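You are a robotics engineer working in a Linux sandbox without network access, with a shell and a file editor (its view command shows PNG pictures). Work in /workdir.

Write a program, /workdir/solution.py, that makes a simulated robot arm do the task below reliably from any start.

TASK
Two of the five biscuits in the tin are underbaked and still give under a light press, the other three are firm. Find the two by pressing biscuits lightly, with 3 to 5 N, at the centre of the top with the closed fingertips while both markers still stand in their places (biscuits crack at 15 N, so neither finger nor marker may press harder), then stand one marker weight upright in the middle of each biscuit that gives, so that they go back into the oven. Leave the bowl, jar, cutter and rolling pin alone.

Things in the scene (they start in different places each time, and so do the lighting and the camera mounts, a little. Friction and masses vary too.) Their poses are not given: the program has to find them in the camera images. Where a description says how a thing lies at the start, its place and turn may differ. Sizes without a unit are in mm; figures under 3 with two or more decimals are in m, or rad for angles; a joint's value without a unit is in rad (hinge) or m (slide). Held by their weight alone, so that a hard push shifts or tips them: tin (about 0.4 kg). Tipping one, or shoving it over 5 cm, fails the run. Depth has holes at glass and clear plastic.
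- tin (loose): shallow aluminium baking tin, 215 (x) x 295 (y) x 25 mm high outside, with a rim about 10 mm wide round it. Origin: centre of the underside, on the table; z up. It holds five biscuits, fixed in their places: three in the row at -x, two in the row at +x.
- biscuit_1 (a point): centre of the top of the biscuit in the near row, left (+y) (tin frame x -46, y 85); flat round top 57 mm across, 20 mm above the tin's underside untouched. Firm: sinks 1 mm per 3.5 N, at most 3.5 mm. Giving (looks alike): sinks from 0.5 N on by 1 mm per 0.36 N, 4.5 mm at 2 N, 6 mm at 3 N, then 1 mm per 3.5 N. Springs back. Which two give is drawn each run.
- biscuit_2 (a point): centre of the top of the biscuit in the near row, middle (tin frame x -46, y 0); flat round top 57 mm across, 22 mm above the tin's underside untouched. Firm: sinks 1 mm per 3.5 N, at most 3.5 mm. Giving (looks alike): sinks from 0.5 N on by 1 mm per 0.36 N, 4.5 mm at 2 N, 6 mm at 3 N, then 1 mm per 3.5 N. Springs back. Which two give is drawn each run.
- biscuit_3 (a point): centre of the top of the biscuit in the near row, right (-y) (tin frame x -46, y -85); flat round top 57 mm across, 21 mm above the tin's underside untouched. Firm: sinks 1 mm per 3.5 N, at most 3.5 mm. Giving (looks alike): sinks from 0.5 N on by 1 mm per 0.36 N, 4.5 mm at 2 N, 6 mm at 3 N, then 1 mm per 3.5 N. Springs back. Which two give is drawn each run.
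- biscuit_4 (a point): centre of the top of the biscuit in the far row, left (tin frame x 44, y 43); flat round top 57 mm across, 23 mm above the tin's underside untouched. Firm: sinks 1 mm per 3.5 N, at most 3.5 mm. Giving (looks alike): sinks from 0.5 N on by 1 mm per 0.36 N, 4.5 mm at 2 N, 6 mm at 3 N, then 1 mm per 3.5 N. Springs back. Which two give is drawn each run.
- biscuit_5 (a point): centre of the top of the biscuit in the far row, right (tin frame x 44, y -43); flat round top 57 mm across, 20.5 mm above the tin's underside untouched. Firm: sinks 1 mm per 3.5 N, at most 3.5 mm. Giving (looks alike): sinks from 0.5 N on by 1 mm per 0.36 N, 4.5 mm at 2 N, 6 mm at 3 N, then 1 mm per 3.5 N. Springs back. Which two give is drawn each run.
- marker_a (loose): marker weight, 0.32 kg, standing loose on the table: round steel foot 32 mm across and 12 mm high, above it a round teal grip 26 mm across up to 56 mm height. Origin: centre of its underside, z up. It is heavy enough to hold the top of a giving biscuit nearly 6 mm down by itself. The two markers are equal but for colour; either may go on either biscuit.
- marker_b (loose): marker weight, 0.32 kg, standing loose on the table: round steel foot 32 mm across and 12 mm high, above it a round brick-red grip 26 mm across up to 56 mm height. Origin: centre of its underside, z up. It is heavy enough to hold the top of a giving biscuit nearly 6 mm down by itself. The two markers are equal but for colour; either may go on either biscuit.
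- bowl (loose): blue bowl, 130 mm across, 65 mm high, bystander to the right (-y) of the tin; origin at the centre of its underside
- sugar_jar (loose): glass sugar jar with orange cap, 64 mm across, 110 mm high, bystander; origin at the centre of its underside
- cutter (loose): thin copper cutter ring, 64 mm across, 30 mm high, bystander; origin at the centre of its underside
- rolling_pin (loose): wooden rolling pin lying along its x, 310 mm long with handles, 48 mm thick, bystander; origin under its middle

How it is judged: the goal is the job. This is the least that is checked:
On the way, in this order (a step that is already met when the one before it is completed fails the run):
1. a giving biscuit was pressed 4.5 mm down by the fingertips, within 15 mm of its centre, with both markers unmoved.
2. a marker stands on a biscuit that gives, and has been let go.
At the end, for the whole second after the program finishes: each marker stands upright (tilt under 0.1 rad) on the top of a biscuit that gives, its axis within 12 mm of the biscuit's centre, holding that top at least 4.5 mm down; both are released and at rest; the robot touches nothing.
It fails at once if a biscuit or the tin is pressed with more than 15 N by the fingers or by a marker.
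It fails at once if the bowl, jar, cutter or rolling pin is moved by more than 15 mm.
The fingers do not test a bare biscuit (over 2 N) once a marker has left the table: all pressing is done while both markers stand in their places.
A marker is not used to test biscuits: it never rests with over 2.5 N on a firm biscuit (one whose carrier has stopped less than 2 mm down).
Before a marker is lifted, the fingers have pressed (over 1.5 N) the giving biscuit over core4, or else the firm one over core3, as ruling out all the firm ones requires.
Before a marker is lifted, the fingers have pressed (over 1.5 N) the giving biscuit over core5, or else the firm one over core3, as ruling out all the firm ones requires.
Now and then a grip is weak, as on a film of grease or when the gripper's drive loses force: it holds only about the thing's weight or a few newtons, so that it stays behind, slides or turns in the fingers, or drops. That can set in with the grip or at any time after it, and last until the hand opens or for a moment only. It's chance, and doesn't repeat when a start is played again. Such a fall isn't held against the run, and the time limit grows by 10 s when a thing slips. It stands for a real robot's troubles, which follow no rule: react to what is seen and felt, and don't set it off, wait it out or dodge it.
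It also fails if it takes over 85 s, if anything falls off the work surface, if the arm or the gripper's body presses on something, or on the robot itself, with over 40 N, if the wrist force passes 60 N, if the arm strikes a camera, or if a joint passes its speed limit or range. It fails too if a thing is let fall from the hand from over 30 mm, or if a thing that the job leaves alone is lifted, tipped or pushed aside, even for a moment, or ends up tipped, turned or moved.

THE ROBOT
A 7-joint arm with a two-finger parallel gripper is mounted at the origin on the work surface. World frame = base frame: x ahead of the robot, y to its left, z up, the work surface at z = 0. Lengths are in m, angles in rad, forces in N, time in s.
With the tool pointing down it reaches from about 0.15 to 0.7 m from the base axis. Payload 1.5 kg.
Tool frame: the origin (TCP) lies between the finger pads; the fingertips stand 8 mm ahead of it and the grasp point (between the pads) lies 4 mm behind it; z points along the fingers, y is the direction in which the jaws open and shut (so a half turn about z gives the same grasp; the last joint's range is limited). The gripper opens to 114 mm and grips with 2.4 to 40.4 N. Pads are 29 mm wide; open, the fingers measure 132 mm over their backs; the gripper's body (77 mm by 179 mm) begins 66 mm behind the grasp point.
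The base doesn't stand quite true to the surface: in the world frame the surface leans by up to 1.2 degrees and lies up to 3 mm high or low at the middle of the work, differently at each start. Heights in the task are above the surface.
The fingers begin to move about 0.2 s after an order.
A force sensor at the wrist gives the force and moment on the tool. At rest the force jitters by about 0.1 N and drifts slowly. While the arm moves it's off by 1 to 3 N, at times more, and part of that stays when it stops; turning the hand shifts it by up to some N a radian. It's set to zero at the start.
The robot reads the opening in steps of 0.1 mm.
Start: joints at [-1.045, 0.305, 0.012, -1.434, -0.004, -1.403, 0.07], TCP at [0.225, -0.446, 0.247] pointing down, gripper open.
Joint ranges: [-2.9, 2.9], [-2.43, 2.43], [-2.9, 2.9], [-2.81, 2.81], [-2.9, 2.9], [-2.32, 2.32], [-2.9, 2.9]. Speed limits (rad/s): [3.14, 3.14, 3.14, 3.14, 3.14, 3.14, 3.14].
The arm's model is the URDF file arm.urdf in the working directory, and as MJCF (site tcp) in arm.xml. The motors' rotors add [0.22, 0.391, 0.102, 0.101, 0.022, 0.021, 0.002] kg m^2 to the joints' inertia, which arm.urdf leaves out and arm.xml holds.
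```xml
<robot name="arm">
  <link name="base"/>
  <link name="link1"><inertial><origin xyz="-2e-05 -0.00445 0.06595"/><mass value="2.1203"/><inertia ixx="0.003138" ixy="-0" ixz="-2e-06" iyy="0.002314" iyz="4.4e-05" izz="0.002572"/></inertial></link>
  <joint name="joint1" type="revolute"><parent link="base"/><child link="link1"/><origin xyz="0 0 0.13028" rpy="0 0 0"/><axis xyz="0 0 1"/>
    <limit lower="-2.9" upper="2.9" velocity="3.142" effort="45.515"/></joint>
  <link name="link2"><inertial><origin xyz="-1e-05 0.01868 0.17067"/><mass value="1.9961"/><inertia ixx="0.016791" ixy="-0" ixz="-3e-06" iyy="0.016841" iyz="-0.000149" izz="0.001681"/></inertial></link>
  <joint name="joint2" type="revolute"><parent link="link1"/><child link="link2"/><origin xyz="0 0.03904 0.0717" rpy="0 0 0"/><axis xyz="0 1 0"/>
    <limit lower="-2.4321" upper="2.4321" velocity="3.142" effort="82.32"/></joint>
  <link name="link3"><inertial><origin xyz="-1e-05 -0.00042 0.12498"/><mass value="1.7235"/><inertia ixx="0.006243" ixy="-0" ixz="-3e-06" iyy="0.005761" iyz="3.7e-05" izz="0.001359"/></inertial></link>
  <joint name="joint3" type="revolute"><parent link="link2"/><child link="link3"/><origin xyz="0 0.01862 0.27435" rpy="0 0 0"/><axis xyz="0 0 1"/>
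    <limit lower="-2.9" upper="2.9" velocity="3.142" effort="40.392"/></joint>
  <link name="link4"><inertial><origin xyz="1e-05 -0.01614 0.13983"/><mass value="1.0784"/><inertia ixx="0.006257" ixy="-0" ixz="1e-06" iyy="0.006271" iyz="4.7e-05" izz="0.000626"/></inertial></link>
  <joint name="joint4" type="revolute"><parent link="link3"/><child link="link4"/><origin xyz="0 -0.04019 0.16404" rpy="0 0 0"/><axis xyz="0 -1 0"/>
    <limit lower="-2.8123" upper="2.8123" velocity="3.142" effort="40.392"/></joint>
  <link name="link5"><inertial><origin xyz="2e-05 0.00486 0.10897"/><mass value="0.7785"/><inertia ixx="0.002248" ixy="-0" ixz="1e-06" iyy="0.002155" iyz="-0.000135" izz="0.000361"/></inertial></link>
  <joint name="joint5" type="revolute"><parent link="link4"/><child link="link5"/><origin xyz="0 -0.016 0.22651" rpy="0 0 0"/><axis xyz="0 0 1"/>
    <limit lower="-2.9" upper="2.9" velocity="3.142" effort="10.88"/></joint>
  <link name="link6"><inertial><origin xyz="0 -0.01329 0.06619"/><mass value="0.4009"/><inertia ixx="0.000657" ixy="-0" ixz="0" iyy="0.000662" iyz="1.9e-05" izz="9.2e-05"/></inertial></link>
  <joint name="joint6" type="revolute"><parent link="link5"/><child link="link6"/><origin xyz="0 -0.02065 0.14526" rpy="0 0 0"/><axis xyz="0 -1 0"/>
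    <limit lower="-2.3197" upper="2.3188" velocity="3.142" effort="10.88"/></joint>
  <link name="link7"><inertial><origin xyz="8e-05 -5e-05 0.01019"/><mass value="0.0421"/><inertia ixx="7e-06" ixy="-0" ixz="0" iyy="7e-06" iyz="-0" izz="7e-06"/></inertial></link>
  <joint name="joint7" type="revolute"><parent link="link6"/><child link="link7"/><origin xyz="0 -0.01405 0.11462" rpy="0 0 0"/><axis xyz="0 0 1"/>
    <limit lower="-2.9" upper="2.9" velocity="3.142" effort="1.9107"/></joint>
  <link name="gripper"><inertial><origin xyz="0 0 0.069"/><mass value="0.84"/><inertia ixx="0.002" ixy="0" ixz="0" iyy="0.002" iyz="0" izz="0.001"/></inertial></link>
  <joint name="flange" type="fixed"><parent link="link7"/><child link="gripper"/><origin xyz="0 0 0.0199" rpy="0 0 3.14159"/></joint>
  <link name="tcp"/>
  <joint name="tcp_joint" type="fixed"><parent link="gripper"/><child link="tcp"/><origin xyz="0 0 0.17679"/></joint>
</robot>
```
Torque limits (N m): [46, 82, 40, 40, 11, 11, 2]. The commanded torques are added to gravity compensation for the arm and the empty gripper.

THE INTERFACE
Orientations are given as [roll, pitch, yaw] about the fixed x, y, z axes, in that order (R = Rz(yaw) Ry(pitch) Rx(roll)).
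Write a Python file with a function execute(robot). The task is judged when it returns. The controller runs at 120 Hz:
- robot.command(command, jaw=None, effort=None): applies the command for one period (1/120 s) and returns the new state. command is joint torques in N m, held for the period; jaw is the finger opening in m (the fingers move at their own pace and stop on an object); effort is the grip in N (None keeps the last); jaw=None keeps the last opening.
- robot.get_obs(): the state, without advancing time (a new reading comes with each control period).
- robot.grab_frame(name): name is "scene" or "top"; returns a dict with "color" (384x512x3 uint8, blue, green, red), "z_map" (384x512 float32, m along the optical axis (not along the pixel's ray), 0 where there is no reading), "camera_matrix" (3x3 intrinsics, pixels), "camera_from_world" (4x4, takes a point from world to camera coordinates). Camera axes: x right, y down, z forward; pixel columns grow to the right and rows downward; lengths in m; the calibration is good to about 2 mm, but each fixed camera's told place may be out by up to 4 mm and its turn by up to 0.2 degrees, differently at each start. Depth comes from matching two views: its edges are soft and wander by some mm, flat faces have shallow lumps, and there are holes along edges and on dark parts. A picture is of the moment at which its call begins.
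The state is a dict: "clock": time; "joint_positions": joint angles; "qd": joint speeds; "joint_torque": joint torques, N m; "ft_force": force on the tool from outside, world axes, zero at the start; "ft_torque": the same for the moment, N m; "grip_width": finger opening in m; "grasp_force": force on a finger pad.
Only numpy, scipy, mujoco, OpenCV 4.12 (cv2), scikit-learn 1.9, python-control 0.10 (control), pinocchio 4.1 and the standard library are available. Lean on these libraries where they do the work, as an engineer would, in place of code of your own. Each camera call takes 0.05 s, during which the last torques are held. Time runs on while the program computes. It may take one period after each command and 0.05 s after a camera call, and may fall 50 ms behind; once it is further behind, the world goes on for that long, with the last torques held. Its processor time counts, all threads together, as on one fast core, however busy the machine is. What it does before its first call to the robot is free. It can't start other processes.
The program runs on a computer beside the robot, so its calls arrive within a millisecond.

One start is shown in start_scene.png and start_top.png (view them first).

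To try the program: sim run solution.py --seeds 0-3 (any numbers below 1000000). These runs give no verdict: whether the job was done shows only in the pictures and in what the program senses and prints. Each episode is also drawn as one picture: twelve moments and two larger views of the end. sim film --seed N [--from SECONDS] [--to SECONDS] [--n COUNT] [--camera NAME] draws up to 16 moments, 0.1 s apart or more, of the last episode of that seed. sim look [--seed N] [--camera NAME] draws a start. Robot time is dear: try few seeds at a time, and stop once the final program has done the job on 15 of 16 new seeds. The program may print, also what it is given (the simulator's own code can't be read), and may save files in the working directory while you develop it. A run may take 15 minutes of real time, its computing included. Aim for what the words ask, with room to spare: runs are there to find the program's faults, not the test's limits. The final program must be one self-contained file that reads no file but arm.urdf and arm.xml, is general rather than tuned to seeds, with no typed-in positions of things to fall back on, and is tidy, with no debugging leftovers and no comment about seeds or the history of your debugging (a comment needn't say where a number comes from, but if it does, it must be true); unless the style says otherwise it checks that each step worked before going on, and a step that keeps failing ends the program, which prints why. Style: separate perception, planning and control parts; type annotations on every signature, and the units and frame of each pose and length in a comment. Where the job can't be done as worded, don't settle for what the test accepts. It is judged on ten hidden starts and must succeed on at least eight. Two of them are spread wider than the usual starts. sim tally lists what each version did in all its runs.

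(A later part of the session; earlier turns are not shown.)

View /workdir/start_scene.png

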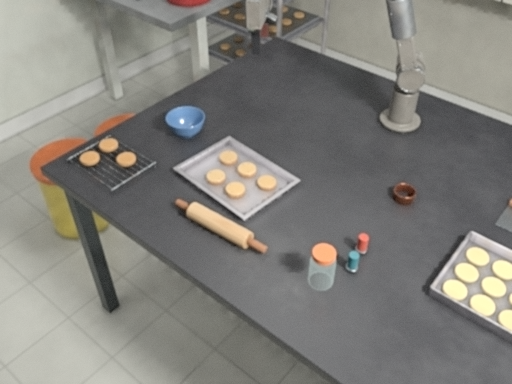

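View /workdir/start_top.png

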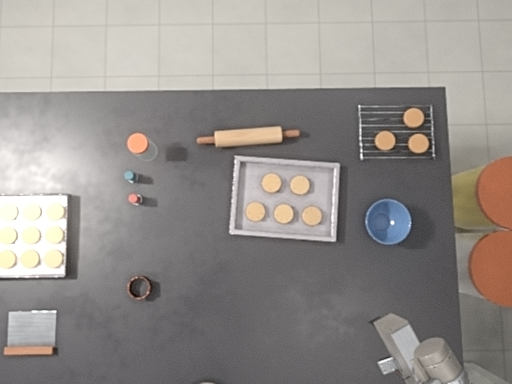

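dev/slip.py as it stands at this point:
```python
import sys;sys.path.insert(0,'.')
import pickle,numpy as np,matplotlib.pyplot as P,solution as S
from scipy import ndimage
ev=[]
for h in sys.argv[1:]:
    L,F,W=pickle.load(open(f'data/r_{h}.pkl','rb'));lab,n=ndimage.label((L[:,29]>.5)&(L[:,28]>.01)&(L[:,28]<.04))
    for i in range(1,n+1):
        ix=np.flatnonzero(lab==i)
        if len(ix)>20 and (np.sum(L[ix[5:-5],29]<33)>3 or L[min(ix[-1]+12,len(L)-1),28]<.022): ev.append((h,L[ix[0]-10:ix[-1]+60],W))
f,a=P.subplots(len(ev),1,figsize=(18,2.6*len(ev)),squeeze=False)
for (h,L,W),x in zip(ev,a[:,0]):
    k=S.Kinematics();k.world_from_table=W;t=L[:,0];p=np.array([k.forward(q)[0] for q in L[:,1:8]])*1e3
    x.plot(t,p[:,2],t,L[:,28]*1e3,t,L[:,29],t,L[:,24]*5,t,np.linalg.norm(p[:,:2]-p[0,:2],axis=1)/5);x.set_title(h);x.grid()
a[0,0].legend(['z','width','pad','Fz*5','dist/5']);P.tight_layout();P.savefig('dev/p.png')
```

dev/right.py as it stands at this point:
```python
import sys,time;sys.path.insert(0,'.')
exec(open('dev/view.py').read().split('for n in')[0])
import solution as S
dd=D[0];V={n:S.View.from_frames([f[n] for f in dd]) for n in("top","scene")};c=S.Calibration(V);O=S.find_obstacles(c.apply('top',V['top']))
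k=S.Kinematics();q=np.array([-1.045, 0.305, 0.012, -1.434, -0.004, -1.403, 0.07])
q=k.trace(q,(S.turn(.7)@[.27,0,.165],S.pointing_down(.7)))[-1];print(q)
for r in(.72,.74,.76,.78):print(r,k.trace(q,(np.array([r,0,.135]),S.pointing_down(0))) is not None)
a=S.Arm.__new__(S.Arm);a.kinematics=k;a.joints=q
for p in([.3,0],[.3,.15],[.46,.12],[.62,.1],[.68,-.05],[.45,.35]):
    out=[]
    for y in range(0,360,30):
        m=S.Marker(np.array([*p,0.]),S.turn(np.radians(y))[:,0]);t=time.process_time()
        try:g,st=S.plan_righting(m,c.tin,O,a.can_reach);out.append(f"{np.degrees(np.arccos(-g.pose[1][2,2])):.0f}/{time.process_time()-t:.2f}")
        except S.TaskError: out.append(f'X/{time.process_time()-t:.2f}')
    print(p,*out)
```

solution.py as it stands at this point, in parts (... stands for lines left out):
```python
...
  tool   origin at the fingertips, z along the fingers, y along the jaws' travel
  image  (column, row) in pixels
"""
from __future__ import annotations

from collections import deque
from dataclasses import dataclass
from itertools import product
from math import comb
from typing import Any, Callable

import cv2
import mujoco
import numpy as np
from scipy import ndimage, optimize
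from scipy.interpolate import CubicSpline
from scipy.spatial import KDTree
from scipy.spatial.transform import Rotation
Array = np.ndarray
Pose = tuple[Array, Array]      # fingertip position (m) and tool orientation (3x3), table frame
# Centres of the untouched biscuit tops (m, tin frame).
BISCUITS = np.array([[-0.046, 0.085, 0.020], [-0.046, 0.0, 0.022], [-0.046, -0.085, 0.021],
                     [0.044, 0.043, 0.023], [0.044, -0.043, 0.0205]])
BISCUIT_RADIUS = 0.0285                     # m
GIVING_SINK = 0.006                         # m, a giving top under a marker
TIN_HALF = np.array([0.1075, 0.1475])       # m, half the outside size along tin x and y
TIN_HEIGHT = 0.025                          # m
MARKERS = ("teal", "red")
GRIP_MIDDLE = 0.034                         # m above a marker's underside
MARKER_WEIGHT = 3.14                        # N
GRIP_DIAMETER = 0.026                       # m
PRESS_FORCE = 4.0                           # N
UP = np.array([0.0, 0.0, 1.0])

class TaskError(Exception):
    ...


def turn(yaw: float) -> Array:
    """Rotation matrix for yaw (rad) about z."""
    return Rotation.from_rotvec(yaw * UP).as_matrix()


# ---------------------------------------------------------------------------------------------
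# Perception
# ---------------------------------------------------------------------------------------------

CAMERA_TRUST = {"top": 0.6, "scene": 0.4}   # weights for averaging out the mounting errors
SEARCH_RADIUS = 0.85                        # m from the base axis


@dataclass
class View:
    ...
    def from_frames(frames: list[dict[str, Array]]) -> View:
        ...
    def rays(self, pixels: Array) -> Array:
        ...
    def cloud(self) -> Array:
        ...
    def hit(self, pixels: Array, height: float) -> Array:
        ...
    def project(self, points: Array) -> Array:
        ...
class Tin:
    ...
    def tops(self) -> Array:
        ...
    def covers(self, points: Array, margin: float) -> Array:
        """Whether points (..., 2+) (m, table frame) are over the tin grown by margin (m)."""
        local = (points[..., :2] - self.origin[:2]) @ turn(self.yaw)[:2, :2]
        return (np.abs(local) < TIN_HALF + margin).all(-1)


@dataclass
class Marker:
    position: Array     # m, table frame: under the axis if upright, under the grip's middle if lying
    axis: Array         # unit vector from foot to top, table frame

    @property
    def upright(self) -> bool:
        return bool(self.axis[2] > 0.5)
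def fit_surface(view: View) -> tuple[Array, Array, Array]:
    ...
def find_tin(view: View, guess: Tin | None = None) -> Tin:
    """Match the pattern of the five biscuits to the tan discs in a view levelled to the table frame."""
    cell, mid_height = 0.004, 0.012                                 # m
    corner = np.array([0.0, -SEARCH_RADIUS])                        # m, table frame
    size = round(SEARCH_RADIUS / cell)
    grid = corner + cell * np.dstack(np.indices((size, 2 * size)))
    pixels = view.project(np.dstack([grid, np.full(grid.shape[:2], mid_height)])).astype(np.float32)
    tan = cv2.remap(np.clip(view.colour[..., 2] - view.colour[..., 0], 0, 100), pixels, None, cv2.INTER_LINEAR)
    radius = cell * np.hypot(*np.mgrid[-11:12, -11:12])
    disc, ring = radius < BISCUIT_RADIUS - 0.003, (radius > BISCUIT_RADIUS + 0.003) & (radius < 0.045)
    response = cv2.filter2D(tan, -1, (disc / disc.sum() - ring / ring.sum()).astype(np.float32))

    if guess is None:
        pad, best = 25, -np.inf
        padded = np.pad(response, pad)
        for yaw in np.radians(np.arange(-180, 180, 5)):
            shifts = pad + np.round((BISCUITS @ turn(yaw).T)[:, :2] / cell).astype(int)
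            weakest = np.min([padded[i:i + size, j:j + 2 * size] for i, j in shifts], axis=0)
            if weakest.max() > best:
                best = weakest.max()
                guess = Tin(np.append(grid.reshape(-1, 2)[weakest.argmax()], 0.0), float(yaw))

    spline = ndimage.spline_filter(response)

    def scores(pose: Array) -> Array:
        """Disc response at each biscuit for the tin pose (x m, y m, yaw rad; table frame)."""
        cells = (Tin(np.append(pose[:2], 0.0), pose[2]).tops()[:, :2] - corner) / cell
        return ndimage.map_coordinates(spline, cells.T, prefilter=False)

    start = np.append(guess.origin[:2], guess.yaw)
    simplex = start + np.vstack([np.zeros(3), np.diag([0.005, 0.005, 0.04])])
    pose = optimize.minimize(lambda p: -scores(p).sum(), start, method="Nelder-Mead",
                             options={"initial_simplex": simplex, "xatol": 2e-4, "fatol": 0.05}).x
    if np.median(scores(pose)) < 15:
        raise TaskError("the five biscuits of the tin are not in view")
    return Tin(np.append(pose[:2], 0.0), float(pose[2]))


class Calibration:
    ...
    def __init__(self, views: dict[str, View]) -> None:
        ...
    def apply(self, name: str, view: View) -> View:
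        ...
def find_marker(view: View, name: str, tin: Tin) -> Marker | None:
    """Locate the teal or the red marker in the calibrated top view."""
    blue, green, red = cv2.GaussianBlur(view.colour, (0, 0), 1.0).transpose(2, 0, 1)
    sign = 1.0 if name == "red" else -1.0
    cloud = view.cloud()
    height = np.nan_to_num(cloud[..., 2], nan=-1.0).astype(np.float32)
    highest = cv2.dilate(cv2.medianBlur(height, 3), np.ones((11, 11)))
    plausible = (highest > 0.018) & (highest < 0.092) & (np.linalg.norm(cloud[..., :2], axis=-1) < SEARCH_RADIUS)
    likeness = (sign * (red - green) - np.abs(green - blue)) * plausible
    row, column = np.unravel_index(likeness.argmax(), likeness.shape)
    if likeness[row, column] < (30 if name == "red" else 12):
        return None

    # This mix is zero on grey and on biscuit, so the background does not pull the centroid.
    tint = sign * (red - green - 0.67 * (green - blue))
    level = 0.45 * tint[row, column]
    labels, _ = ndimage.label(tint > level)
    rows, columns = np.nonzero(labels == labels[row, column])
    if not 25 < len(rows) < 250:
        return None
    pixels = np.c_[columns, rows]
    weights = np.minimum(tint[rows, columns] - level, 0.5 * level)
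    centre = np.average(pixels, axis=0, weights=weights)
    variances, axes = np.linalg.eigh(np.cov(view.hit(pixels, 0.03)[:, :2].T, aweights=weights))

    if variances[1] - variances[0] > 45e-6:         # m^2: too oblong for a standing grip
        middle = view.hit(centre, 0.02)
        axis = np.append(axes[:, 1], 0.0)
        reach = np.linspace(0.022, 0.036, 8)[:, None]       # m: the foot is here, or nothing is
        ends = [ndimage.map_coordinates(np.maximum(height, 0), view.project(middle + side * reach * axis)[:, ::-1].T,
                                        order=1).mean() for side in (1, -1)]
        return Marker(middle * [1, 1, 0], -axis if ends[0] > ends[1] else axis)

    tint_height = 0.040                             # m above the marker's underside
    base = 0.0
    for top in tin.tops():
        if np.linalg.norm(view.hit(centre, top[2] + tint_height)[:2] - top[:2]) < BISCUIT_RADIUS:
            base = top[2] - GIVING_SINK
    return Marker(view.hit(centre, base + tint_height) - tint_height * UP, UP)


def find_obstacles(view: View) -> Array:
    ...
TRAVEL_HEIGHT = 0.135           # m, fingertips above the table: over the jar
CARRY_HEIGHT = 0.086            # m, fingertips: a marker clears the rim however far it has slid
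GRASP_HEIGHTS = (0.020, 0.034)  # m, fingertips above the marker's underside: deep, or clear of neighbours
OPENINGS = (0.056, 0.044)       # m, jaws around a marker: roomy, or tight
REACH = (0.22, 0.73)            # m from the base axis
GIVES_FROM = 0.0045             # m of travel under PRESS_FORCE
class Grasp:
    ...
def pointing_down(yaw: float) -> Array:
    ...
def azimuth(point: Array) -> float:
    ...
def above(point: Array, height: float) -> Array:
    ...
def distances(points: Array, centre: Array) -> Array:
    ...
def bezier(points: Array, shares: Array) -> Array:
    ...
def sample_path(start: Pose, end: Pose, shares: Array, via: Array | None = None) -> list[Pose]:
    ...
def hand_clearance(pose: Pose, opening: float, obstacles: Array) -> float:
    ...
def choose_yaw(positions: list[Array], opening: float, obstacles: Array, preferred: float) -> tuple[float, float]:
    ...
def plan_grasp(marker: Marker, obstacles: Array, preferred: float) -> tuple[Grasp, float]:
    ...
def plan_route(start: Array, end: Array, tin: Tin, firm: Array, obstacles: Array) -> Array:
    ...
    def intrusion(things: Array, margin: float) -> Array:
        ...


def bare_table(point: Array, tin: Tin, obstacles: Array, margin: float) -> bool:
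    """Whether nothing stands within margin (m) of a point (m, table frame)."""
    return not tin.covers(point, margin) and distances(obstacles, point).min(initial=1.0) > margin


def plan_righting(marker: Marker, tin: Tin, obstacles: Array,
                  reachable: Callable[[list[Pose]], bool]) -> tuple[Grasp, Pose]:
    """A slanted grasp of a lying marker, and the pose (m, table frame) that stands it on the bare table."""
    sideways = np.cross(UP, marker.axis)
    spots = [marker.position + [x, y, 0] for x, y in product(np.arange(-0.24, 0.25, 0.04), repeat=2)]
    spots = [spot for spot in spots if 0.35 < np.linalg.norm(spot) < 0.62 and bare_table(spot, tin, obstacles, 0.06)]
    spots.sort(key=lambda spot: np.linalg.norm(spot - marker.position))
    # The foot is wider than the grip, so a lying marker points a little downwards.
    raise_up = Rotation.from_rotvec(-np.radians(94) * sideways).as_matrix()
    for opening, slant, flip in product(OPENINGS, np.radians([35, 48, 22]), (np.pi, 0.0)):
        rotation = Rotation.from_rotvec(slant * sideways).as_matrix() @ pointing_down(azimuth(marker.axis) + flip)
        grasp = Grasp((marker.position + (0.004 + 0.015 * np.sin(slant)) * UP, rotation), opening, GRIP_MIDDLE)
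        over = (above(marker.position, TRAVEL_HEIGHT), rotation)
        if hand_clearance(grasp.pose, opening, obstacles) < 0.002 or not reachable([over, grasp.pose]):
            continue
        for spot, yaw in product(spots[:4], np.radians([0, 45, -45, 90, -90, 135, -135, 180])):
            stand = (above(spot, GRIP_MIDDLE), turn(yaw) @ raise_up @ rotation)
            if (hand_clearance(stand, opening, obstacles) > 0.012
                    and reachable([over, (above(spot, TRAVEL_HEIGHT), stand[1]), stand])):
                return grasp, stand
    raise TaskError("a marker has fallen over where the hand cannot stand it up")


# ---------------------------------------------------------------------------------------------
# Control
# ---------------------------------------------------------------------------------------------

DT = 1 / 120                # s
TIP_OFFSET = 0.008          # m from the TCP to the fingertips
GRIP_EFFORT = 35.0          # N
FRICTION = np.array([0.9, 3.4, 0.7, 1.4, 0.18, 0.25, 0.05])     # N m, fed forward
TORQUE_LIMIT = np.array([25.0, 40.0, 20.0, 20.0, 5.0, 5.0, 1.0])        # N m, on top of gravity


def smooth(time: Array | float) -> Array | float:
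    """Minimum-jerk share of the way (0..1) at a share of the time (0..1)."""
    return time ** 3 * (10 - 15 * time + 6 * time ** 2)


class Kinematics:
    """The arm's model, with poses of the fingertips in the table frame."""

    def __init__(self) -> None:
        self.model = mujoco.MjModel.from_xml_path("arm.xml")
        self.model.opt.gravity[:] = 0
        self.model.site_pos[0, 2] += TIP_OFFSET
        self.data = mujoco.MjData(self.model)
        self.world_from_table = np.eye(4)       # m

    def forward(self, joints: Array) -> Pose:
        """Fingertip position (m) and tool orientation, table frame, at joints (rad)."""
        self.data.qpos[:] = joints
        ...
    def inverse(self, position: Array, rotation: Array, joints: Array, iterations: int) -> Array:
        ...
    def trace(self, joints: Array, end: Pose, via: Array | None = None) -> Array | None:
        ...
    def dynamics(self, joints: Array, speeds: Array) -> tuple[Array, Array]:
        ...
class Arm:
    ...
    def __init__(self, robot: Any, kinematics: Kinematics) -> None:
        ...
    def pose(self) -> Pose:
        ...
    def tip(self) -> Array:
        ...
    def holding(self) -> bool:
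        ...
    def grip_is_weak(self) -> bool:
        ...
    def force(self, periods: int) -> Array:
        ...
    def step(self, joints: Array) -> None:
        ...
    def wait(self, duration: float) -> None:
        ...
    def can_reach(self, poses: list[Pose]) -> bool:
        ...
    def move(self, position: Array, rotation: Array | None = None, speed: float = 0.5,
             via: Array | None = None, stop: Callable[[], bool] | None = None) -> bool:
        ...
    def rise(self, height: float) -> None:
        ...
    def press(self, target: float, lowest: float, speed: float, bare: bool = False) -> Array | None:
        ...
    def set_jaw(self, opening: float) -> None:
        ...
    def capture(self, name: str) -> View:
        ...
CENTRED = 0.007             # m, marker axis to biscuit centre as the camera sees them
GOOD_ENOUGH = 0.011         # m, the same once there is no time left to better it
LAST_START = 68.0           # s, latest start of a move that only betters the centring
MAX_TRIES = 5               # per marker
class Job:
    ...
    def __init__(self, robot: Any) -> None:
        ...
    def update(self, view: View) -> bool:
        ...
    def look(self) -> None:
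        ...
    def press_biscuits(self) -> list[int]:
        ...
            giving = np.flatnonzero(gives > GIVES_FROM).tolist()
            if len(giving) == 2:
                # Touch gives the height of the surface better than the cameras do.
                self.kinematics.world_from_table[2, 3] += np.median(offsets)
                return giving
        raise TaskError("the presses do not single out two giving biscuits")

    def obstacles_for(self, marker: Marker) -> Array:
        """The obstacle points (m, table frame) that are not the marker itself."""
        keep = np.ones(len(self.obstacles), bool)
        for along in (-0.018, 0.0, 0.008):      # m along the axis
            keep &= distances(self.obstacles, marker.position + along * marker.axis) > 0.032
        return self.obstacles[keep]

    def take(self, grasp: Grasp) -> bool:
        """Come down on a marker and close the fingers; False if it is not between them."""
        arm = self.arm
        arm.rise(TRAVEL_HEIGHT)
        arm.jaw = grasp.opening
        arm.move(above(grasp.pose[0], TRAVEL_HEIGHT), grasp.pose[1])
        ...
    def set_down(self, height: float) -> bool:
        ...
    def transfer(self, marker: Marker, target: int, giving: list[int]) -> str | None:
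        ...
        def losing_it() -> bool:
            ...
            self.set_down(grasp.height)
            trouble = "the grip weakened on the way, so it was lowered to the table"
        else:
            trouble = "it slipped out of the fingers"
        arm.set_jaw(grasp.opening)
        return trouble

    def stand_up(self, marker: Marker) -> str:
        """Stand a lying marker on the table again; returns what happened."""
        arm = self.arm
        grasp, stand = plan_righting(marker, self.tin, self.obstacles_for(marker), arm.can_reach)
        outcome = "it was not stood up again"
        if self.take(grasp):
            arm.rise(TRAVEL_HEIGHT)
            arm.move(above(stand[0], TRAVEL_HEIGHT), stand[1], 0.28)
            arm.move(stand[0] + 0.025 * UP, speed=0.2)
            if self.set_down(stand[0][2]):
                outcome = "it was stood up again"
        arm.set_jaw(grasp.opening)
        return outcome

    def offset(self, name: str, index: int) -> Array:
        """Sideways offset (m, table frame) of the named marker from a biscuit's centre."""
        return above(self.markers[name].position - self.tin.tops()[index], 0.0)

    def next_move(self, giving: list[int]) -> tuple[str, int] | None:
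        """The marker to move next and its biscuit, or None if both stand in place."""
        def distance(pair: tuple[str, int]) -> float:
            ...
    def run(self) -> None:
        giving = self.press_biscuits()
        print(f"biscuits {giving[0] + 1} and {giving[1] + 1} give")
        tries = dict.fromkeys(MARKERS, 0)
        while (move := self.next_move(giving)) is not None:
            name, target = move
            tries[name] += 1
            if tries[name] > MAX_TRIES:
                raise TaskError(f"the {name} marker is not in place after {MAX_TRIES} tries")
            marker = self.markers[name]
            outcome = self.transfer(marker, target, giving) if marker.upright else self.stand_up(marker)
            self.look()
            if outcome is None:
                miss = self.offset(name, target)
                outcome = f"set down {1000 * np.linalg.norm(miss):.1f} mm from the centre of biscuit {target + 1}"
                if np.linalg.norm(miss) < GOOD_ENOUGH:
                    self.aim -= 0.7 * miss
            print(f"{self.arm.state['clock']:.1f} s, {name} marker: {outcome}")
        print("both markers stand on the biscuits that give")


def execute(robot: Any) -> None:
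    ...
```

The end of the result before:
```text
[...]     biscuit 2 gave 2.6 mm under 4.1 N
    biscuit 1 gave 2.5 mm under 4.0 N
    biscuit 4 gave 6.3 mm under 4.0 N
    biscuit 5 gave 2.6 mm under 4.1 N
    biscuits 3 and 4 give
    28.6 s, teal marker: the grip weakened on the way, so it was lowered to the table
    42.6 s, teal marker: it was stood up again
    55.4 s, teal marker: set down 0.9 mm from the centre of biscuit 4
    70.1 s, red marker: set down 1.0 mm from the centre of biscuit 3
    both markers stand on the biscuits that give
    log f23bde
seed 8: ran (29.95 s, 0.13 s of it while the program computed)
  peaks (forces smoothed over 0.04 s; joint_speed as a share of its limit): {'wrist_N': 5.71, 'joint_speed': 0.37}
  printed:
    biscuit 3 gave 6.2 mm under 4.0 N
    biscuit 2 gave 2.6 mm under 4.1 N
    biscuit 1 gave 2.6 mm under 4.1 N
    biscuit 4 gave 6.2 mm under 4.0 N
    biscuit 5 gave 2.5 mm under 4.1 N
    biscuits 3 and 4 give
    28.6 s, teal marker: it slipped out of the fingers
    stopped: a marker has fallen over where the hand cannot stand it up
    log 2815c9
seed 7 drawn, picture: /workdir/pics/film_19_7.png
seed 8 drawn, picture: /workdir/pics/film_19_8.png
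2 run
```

```bash
cd /workdir; python3 dev/slip.py f23bde 2815c9; cat > dev/last.py <<'E'
import sys;sys.path.insert(0,'.')
import pickle,numpy as np,cv2,solution as S
np.set_printoptions(precision=3,suppress=True)
rows=[]
for h in sys.argv[1:]:
    L,F,W=pickle.load(open(f'data/r_{h}.pkl','rb'))
    G=[(F[i][0],S.View.from_frames([f for _,f in F[i:i+3]])) for i in range(0,len(F),3)]
    c=S.Calibration(dict(G[:2]));r=[]
    for n,v in [G[0]]+G[2:]:
        if n!='top':continue
        v=c.apply('top',v);im=cv2.resize(v.colour.clip(0,255).astype(np.uint8),None,fx=2,fy=2,interpolation=cv2.INTER_CUBIC)
        P=lambda p:tuple((v.project(p)*2+.5).round().astype(int).tolist())
        for nm in S.MARKERS:
            m=S.find_marker(v,nm,c.tin);print(h,nm,m)
            if m and not m.upright: cv2.arrowedLine(im,P(m.position+[0,0,.02]+m.axis*.03),P(m.position+[0,0,.02]+m.axis*.06),(0,255,0))
        r.append(im[260:740,180:740])
    rows.append(np.hstack((r+[r[0]*0]*3)[:3]))
cv2.imwrite('dev/d.png',np.vstack(rows))
E
python3 dev/last.py f23bde 2815c9 a1233e
```

View /workdir/dev/p.png

View /workdir/dev/d.png

```text
f23bde teal Marker(position=array([0.647, 0.266, 0.   ]), axis=array([0., 0., 1.]))
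f23bde red Marker(position=array([0.532, 0.265, 0.   ]), axis=array([0., 0., 1.]))
f23bde teal Marker(position=array([0.608, 0.245, 0.   ]), axis=array([-0.008,  1.   ,  0.   ]))
f23bde red Marker(position=array([0.532, 0.265, 0.   ]), axis=array([0., 0., 1.]))
f23bde teal Marker(position=array([0.568, 0.169, 0.   ]), axis=array([0., 0., 1.]))
f23bde red Marker(position=array([0.532, 0.265, 0.   ]), axis=array([0., 0., 1.]))
f23bde teal Marker(position=array([ 0.593, -0.087,  0.017]), axis=array([0., 0., 1.]))
f23bde red Marker(position=array([0.532, 0.265, 0.   ]), axis=array([0., 0., 1.]))
f23bde teal Marker(position=array([ 0.594, -0.087,  0.017]), axis=array([0., 0., 1.]))
f23bde red Marker(position=array([ 0.485, -0.2  ,  0.015]), axis=array([0., 0., 1.]))
2815c9 teal Marker(position=array([0.567, 0.189, 0.   ]), axis=array([0., 0., 1.]))
2815c9 red Marker(position=array([0.401, 0.218, 0.   ]), axis=array([0., 0., 1.]))
2815c9 teal Marker(position=array([ 0.591, -0.063,  0.   ]), axis=array([-0.505, -0.863, -0.   ]))
2815c9 red Marker(position=array([0.401, 0.219, 0.   ]), axis=array([0., 0., 1.]))
a1233e teal Marker(position=array([0.571, 0.341, 0.   ]), axis=array([0., 0., 1.]))
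a1233e red Marker(position=array([0.625, 0.287, 0.   ]), axis=array([0., 0., 1.]))
a1233e teal Marker(position=array([0.571, 0.34 , 0.   ]), axis=array([0., 0., 1.]))
a1233e red Marker(position=array([0.272, 0.135, 0.   ]), axis=array([-0.687,  0.727,  0.   ]))
a1233e teal Marker(position=array([0.572, 0.341, 0.   ]), axis=array([0., 0., 1.]))
a1233e red Marker(position=array([0.273, 0.258, 0.   ]), axis=array([0., 0., 1.]))
a1233e teal Marker(position=array([0.571, 0.34 , 0.   ]), axis=array([0., 0., 1.]))
a1233e red Marker(position=array([0.468, 0.053, 0.014]), axis=array([0., 0., 1.]))
a1233e teal Marker(position=array([ 0.54 , -0.086,  0.014]), axis=array([0., 0., 1.]))
a1233e red Marker(position=array([0.468, 0.053, 0.014]), axis=array([0., 0., 1.]))
```

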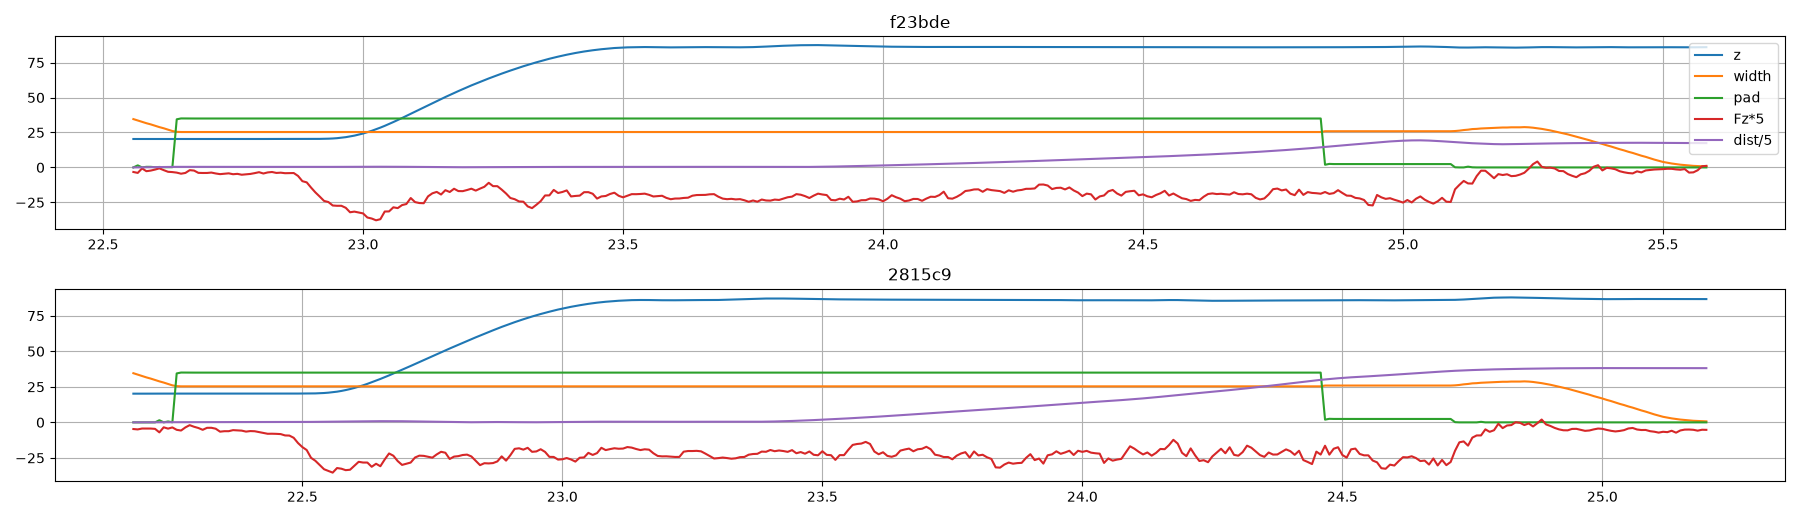

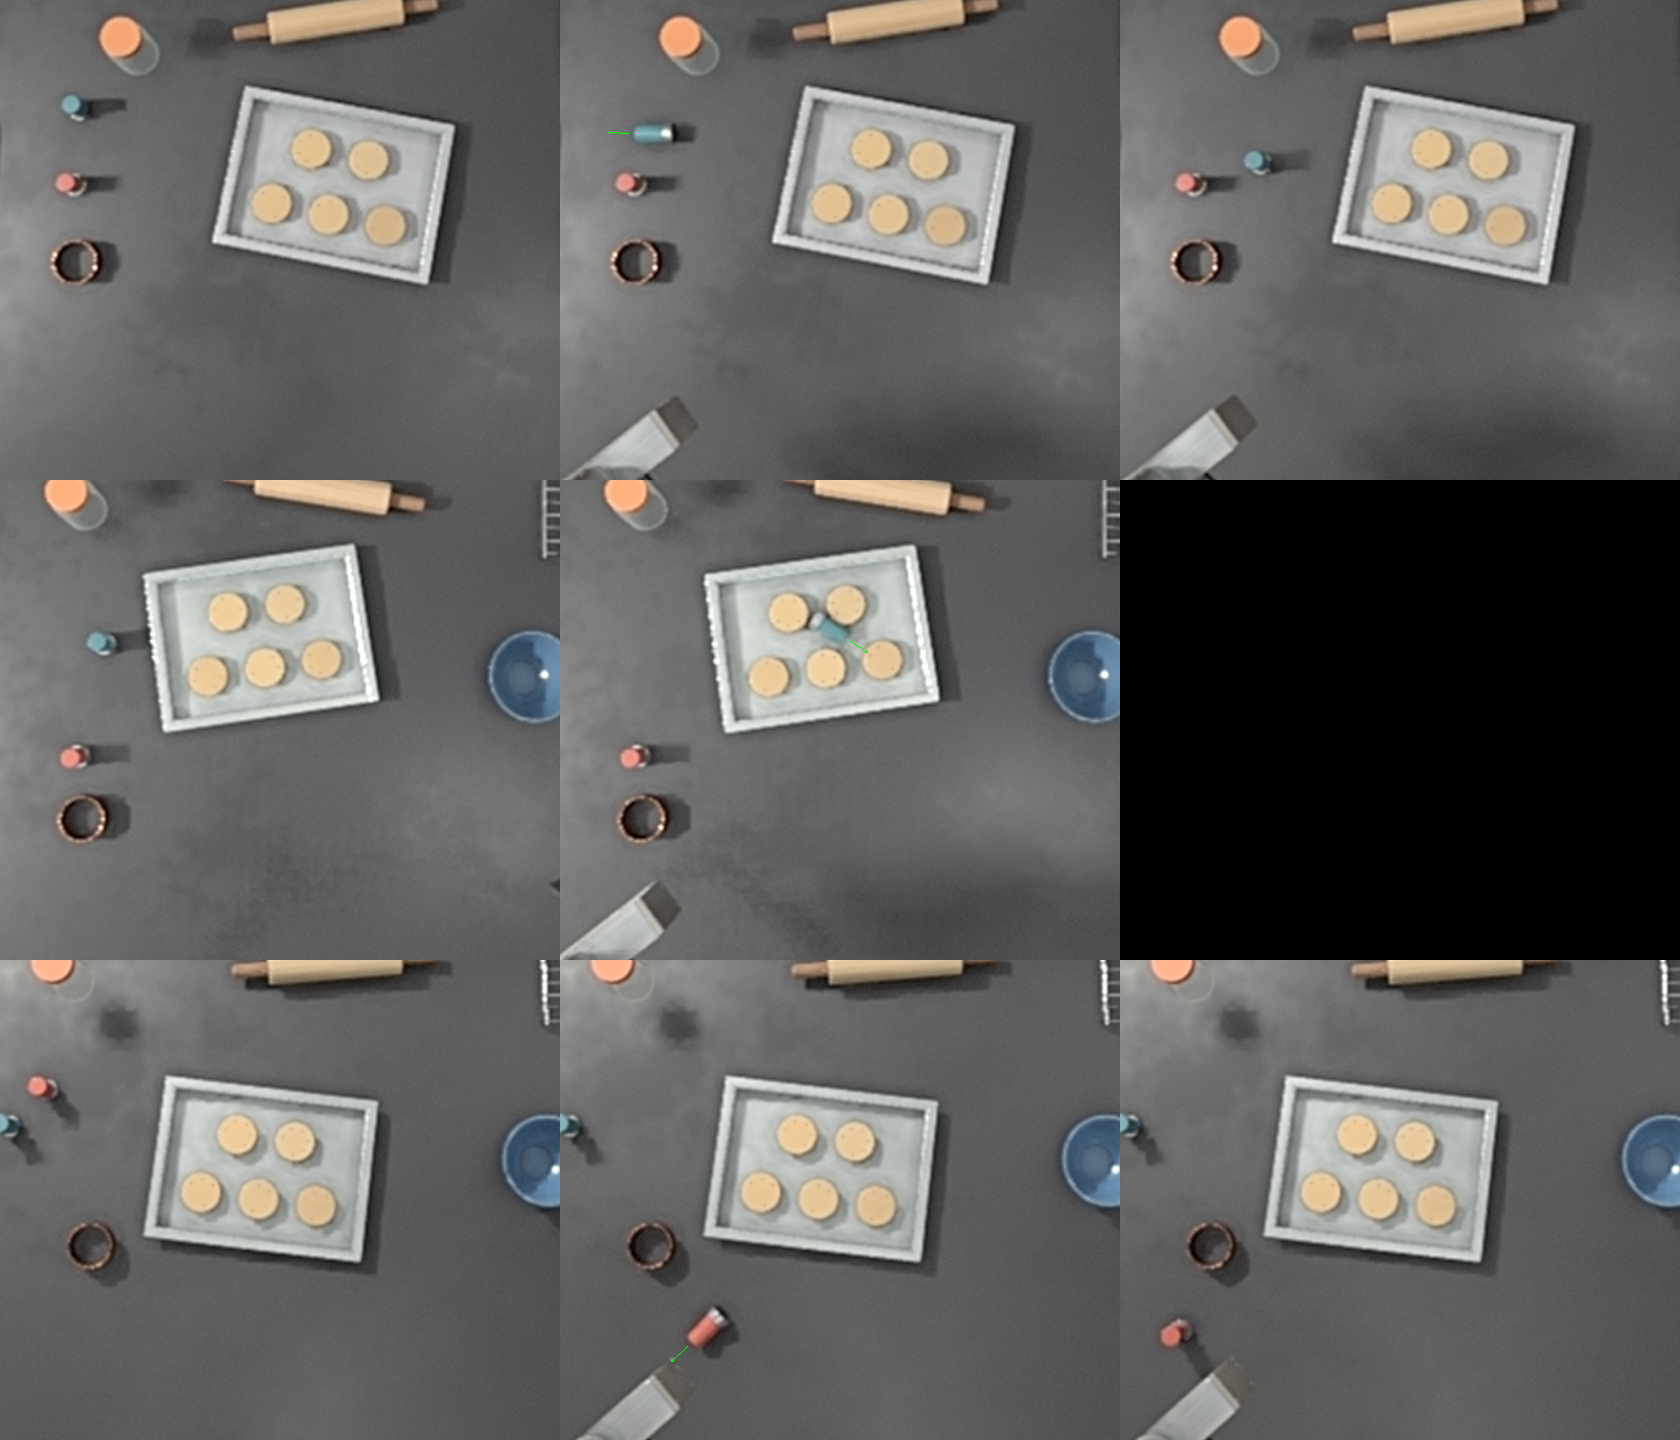

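```bash
cd /workdir; python3 - <<'E'
s=open('solution.py').read()
def rep(a,b):
    global s
    assert s.count(a)==1,(s.count(a),a)
    s=s.replace(a,b)
def between(a,b,new):
    global s
    i=s.index(a);j=s.index(b,i) if b else len(s);s=s[:i]+new+s[j:]
rep('''        return (np.abs(local) < TIN_HALF + margin).all(-1)
''','''        return (np.abs(local) < TIN_HALF + margin).all(-1)

    def relief(self) -> Array:
        """Points (N, 3) on the rim and on the biscuits' tops (m, table frame)."""
        x, y = (np.linspace(-half, half, 75) for half in TIN_HALF)
        grid = np.array(list(product(x, y)))
        parts = [(grid[(np.abs(grid) > TIN_HALF - RIM_WIDTH).any(1)], TIN_HEIGHT)]
        parts += [(grid[np.linalg.norm(grid - top[:2], axis=1) < BISCUIT_RADIUS + 0.001], top[2]) for top in BISCUITS]
        points = np.vstack([np.c_[flat, np.full(len(flat), height)] for flat, height in parts])
        return self.origin + points @ turn(self.yaw).T
''')
rep("MARKERS = (","RIM_WIDTH = 0.012                           # m\nMARKERS = (")
between("def plan_righting","# ---------------------------------------------------------------------------------------------\n# Control",'''def plan_righting(marker: Marker, tin: Tin, obstacles: Array,
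                  reachable: Callable[[list[Pose]], bool]) -> tuple[Grasp, Pose]:
    """A grasp of a lying marker, and the pose (m, table frame) in which to let go of it.

    A slanted hand stands the marker on the bare table.  Where there is no room for that,
    an upright hand only lays it down in the open, ready for the slanted one.
    """
    sideways = np.cross(UP, marker.axis)
    spots = [marker.position + [x, y, 0] for x, y in product(np.arange(-0.32, 0.33, 0.04), repeat=2)]
    spots = [spot for spot in spots if 0.33 < np.linalg.norm(spot) < 0.62 and abs(azimuth(spot)) < 0.6]
    spots.sort(key=lambda spot: np.linalg.norm(spot - marker.position))
    # The foot is wider than the grip, so a lying marker points a little downwards.
    raise_up = Rotation.from_rotvec(-np.radians(94) * sideways).as_matrix()
    floor = 0.004 if tin.covers(marker.position, 0.0) else 0.0      # m

    def fits(pose: Pose, opening: float, margin: float, before: list[Pose]) -> bool:
        """Whether the hand can come down into the pose with margin (m) to spare."""
        return (hand_clearance(pose, opening, obstacles) > margin
                and reachable(before + [(above(pose[0], TRAVEL_HEIGHT), pose[1]), pose]))

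    def grasps(slants: list[float]) -> Iterator[Grasp]:
        """The grasps that fit, with the hand leaning by one of the slants (rad) over the marker's top."""
        for opening, slant, flip, shift in product((*OPENINGS, 0.036), slants, (np.pi, 0.0), (0.0, 0.01, -0.01)):
            lean = Rotation.from_rotvec(slant * sideways).as_matrix()
            position = marker.position + shift * marker.axis + (floor + 0.004 + 0.015 * np.sin(slant)) * UP
            pose = (position, lean @ pointing_down(azimuth(marker.axis) + flip))
            if fits(pose, opening, 0.002, []):
                yield Grasp(pose, opening, GRIP_MIDDLE + shift)

    yaws = np.radians([0, 45, -45, 90, -90, 135, -135, 180])
    near = list(islice((spot for spot in spots if bare_table(spot, tin, obstacles, 0.06)), 4))
    for grasp in islice(grasps([0.6, 0.85, 0.4]), 8):
        lifted = (above(grasp.pose[0], TRAVEL_HEIGHT), grasp.pose[1])
        for spot, yaw in product(near, yaws):
            release = (above(spot, grasp.height), turn(yaw) @ raise_up @ grasp.pose[1])
            if fits(release, grasp.opening, 0.012, [lifted]):
                return grasp, release
    wide = list(islice((spot for spot in spots if bare_table(spot, tin, obstacles, 0.1)), 4))
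    for grasp, spot, side in product(grasps([0.0]), wide, (1, -1)):
        across = turn(azimuth(spot) + side * np.pi / 2 - azimuth(marker.axis))
        release = (above(spot, 0.005), across @ grasp.pose[1])
        if fits(release, grasp.opening, 0.002, [(above(grasp.pose[0], TRAVEL_HEIGHT), grasp.pose[1])]):
            return grasp, release
    raise TaskError("a marker has fallen over where the fingers cannot get at it")


''')
rep("from itertools import product","from itertools import islice, product")
rep("from typing import Any, Callable","from typing import Any, Callable, Iterator")
between("    def obstacles_for","    def take",'''    def obstacles_for(self, marker: Marker) -> Array:
        """Points (m, table frame) on everything but the marker; the tin's come from its known shape."""
        keep = ~self.tin.covers(self.obstacles, 0.008) | (self.obstacles[:, 2] > TIN_HEIGHT + 0.007)
        for along in (-0.018, 0.0, 0.008):      # m along the axis
            keep &= distances(self.obstacles, marker.position + along * marker.axis) > 0.032
        return np.vstack([self.obstacles[keep], self.tin.relief()])

''')
between("    def stand_up","    def offset",'''    def recover(self, marker: Marker) -> str:
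        """Stand a lying marker up, or get it out into the open; returns what happened."""
        arm = self.arm
        grasp, (position, rotation) = plan_righting(marker, self.tin, self.obstacles_for(marker), arm.can_reach)
        landed = False
        if self.take(grasp):
            arm.rise(TRAVEL_HEIGHT)
            arm.move(above(position, TRAVEL_HEIGHT), rotation, 0.35)
            arm.move(position + 0.025 * UP, speed=0.2)
            landed = self.set_down(position[2], 0.004)
        arm.set_jaw(grasp.opening)
        return "it had fallen over and " + ("was set on the bare table" if landed else "was not recovered")

''')
rep("self.stand_up(marker)","self.recover(marker)")
rep("landed = self.set_down(position[2], 0.004)","landed = self.set_down(position[2])")
open('solution.py','w').write(s)
s=open('dev/right.py').read()
s=s.replace("[.45,.35])","[.45,.35],[.46,-.11],[.46,-.19],[.44,-.07])").replace("g,st=S.plan_righting(m,c.tin,O,","j=S.Job.__new__(S.Job);j.obstacles=O;j.tin=c.tin;g,st=S.plan_righting(m,c.tin,j.obstacles_for(m),")
s+='''
L,F,W=pickle.load(open('data/r_2815c9.pkl','rb'))
G=[(F[i][0],S.View.from_frames([f for _,f in F[i:i+3]])) for i in range(0,len(F),3)];j.calibration=S.Calibration(dict(G[:2]));j.tin=j.calibration.tin;j.update(G[2][1]);m=j.markers['teal']
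print(S.plan_righting(m,j.tin,j.obstacles_for(m),a.can_reach))
'''
open('dev/right.py','w').write(s)
E
python3 dev/right.py 2>&1 | tail -16
cat > dev/marg.py <<'E'
import sys,glob;sys.path.insert(0,'.')
import pickle,numpy as np,types
src=open('solution.py').read().replace("    if likeness[row, column] <","    DBG.append(int(likeness[row,column]))\n    if likeness[row, column] <").replace("    if variances[1] - variances[0] >","    DBG.append((len(rows),round(1e6*(variances[1]-variances[0]))))\n    if variances[1] - variances[0] >").replace("    if np.median(scores(pose))","    DBG.append(int(np.median(scores(pose))))\n    if np.median(scores(pose))")
S=types.ModuleType('S');sys.modules['S']=S;S.DBG=[];exec(src,S.__dict__)
for fn in sys.argv[1:] or sorted(glob.glob('data/r_*')):
    L,F,W=pickle.load(open(fn,'rb'))
    G=[(F[i][0],S.View.from_frames([f for _,f in F[i:i+3]])) for i in range(0,len(F),3)];S.DBG.clear();c=S.Calibration(dict(G[:2]));print(fn,S.DBG)
    for n,v in [G[0]]+G[2:]:
        S.DBG.clear();v=c.apply('top',v);t=S.find_tin(v,c.tin);[S.find_marker(v,nm,t) for nm in S.MARKERS];print('   ',S.DBG,round(1e3*abs(t.tops()-c.tin.tops()).max(),1))
E
python3 dev/marg.py
```

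```text
[0.3, 0] 49/0.08 49/0.07 34/0.02 34/0.02 34/0.02 23/0.06 X/0.23 34/0.02 34/0.02 34/0.02 49/0.06 49/0.07
[0.3, 0.15] 49/0.07 49/0.07 49/0.07 34/0.02 34/0.02 34/0.02 23/0.08 X/0.24 34/0.02 34/0.02 34/0.02 49/0.07
[0.46, 0.12] 49/0.06 X/0.22 X/0.24 X/0.25 23/0.08 23/0.10 X/0.26 34/0.05 49/0.12 49/0.08 49/0.07 34/0.02
[0.62, 0.1] X/0.26 X/0.24 34/0.02 34/0.02 49/0.08 49/0.08 34/0.02 49/0.09 34/0.03 49/0.08 34/0.03 34/0.02
[0.68, -0.05] X/0.15 X/0.20 23/0.14 34/0.02 34/0.02 49/0.08 34/0.02 49/0.07 34/0.03 34/0.02 X/0.28 X/0.17
[0.45, 0.35] 34/0.03 X/0.23 X/0.25 34/0.03 49/0.07 34/0.03 34/0.02 34/0.04 34/0.03 34/0.02 34/0.02 34/0.02
[0.46, -0.11] X/0.05 X/0.05 X/0.05 X/0.05 X/0.05 X/0.05 X/0.05 X/0.05 X/0.05 X/0.05 49/0.09 X/0.05
[0.46, -0.19] X/0.05 X/0.07 X/0.07 X/0.05 X/0.05 X/0.05 49/0.10 X/0.19 34/0.04 X/0.05 X/0.05 X/0.05
[0.44, -0.07] X/0.05 X/0.05 X/0.05 X/0.05 X/0.05 X/0.06 X/0.06 X/0.06 X/0.06 X/0.05 X/0.05 X/0.05
Traceback (most recent call last):
  File "/workdir/dev/right.py", line 19, in <module>
    print(S.plan_righting(m,j.tin,j.obstacles_for(m),a.can_reach))
          ~~~~~~~~~~~~~~~^^^^^^^^^^^^^^^^^^^^^^^^^^^^^^^^^^^^^^^^
  File "/workdir/solution.py", line 447, in plan_righting
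    raise TaskError("a marker has fallen over where the fingers cannot get at it")
solution.TaskError: a marker has fallen over where the fingers cannot get at it
data/r_20caac.pkl [64, 58]
    [64, 41, (70, 5), 73, (82, 13)] 0.0
    [62, 38, (56, 5), 73, (81, 13)] 0.6
    [62, 38, (54, 5), 73, (83, 13)] 0.6
    [62, 38, (54, 4), 69, (64, 10)] 0.9
data/r_245d14.pkl [63, 48]
    [63, 36, (69, 12), 78, (77, 12)] 0.0
    [63, 36, (69, 13), 74, (65, 2)] 0.3
    [63, 37, (54, 2), 74, (65, 2)] 0.4
data/r_2815c9.pkl [67, 57]
    [67, 42, (73, 11), 80, (84, 12)] 0.0
    [68, 43, (119, 86), 79, (83, 10)] 1.5
data/r_484f49.pkl [66, 53]
    [66, 38, (76, 13), 83, (74, 12)] 0.0
    [66, 38, (76, 15), 77, (67, 6)] 0.2
    [61, 40, (57, 1), 76, (66, 5)] 0.2
data/r_963907.pkl [61, 48]
    [61, 40, (79, 14), 76, (80, 12)] 0.0
    [58, 40, (78, 14), 73, (69, 3)] 0.3
    [58, 40, (78, 13), 73, (70, 4)] 0.3
    [58, 39, (63, 0), 73, (69, 4)] 0.4
data/r_a1233e.pkl [66, 56]
    [66, 38, (80, 19), 79, (84, 19)] 0.0
    [67, 38, (79, 19), 77, (144, 76)] 0.0
    [67, 38, (79, 17), 77, (97, 18)] 0.0
    [67, 38, (81, 19), 75, (72, 4)] 0.5
    [67, 37, (55, 1), 74, (72, 4)] 0.4
data/r_d177e6.pkl [64, 51]
    [64, 37, (75, 10), 75, (77, 12)] 0.0
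    [63, 36, (75, 12), 74, (68, 3)] 0.1
    [62, 36, (74, 12), 73, (69, 2)] 0.0
    [62, 36, (65, 12), 73, (69, 2)] 0.6
data/r_d38a4f.pkl [62, 54]
    [62, 42, (70, 11), 82, (82, 16)] 0.0
    [62, 43, (70, 11), 82, (135, 74)] 0.0
    [62, 42, (70, 11), 79, (78, 6)] 0.0
    [63, 43, (71, 11), 70, (68, 1)] 0.4
    [59, 35, (53, 2), 70, (68, 1)] 0.5
data/r_f23bde.pkl [64, 54]
    [64, 37, (75, 14), 70, (80, 17)] 0.0
    [64, 41, (113, 68), 70, (81, 17)] 0.0
    [64, 37, (69, 5), 70, (80, 18)] 0.0
    [62, 36, (55, 1), 71, (81, 17)] 0.5
    [60, 36, (55, 1), 71, (70, 2)] 0.4
```

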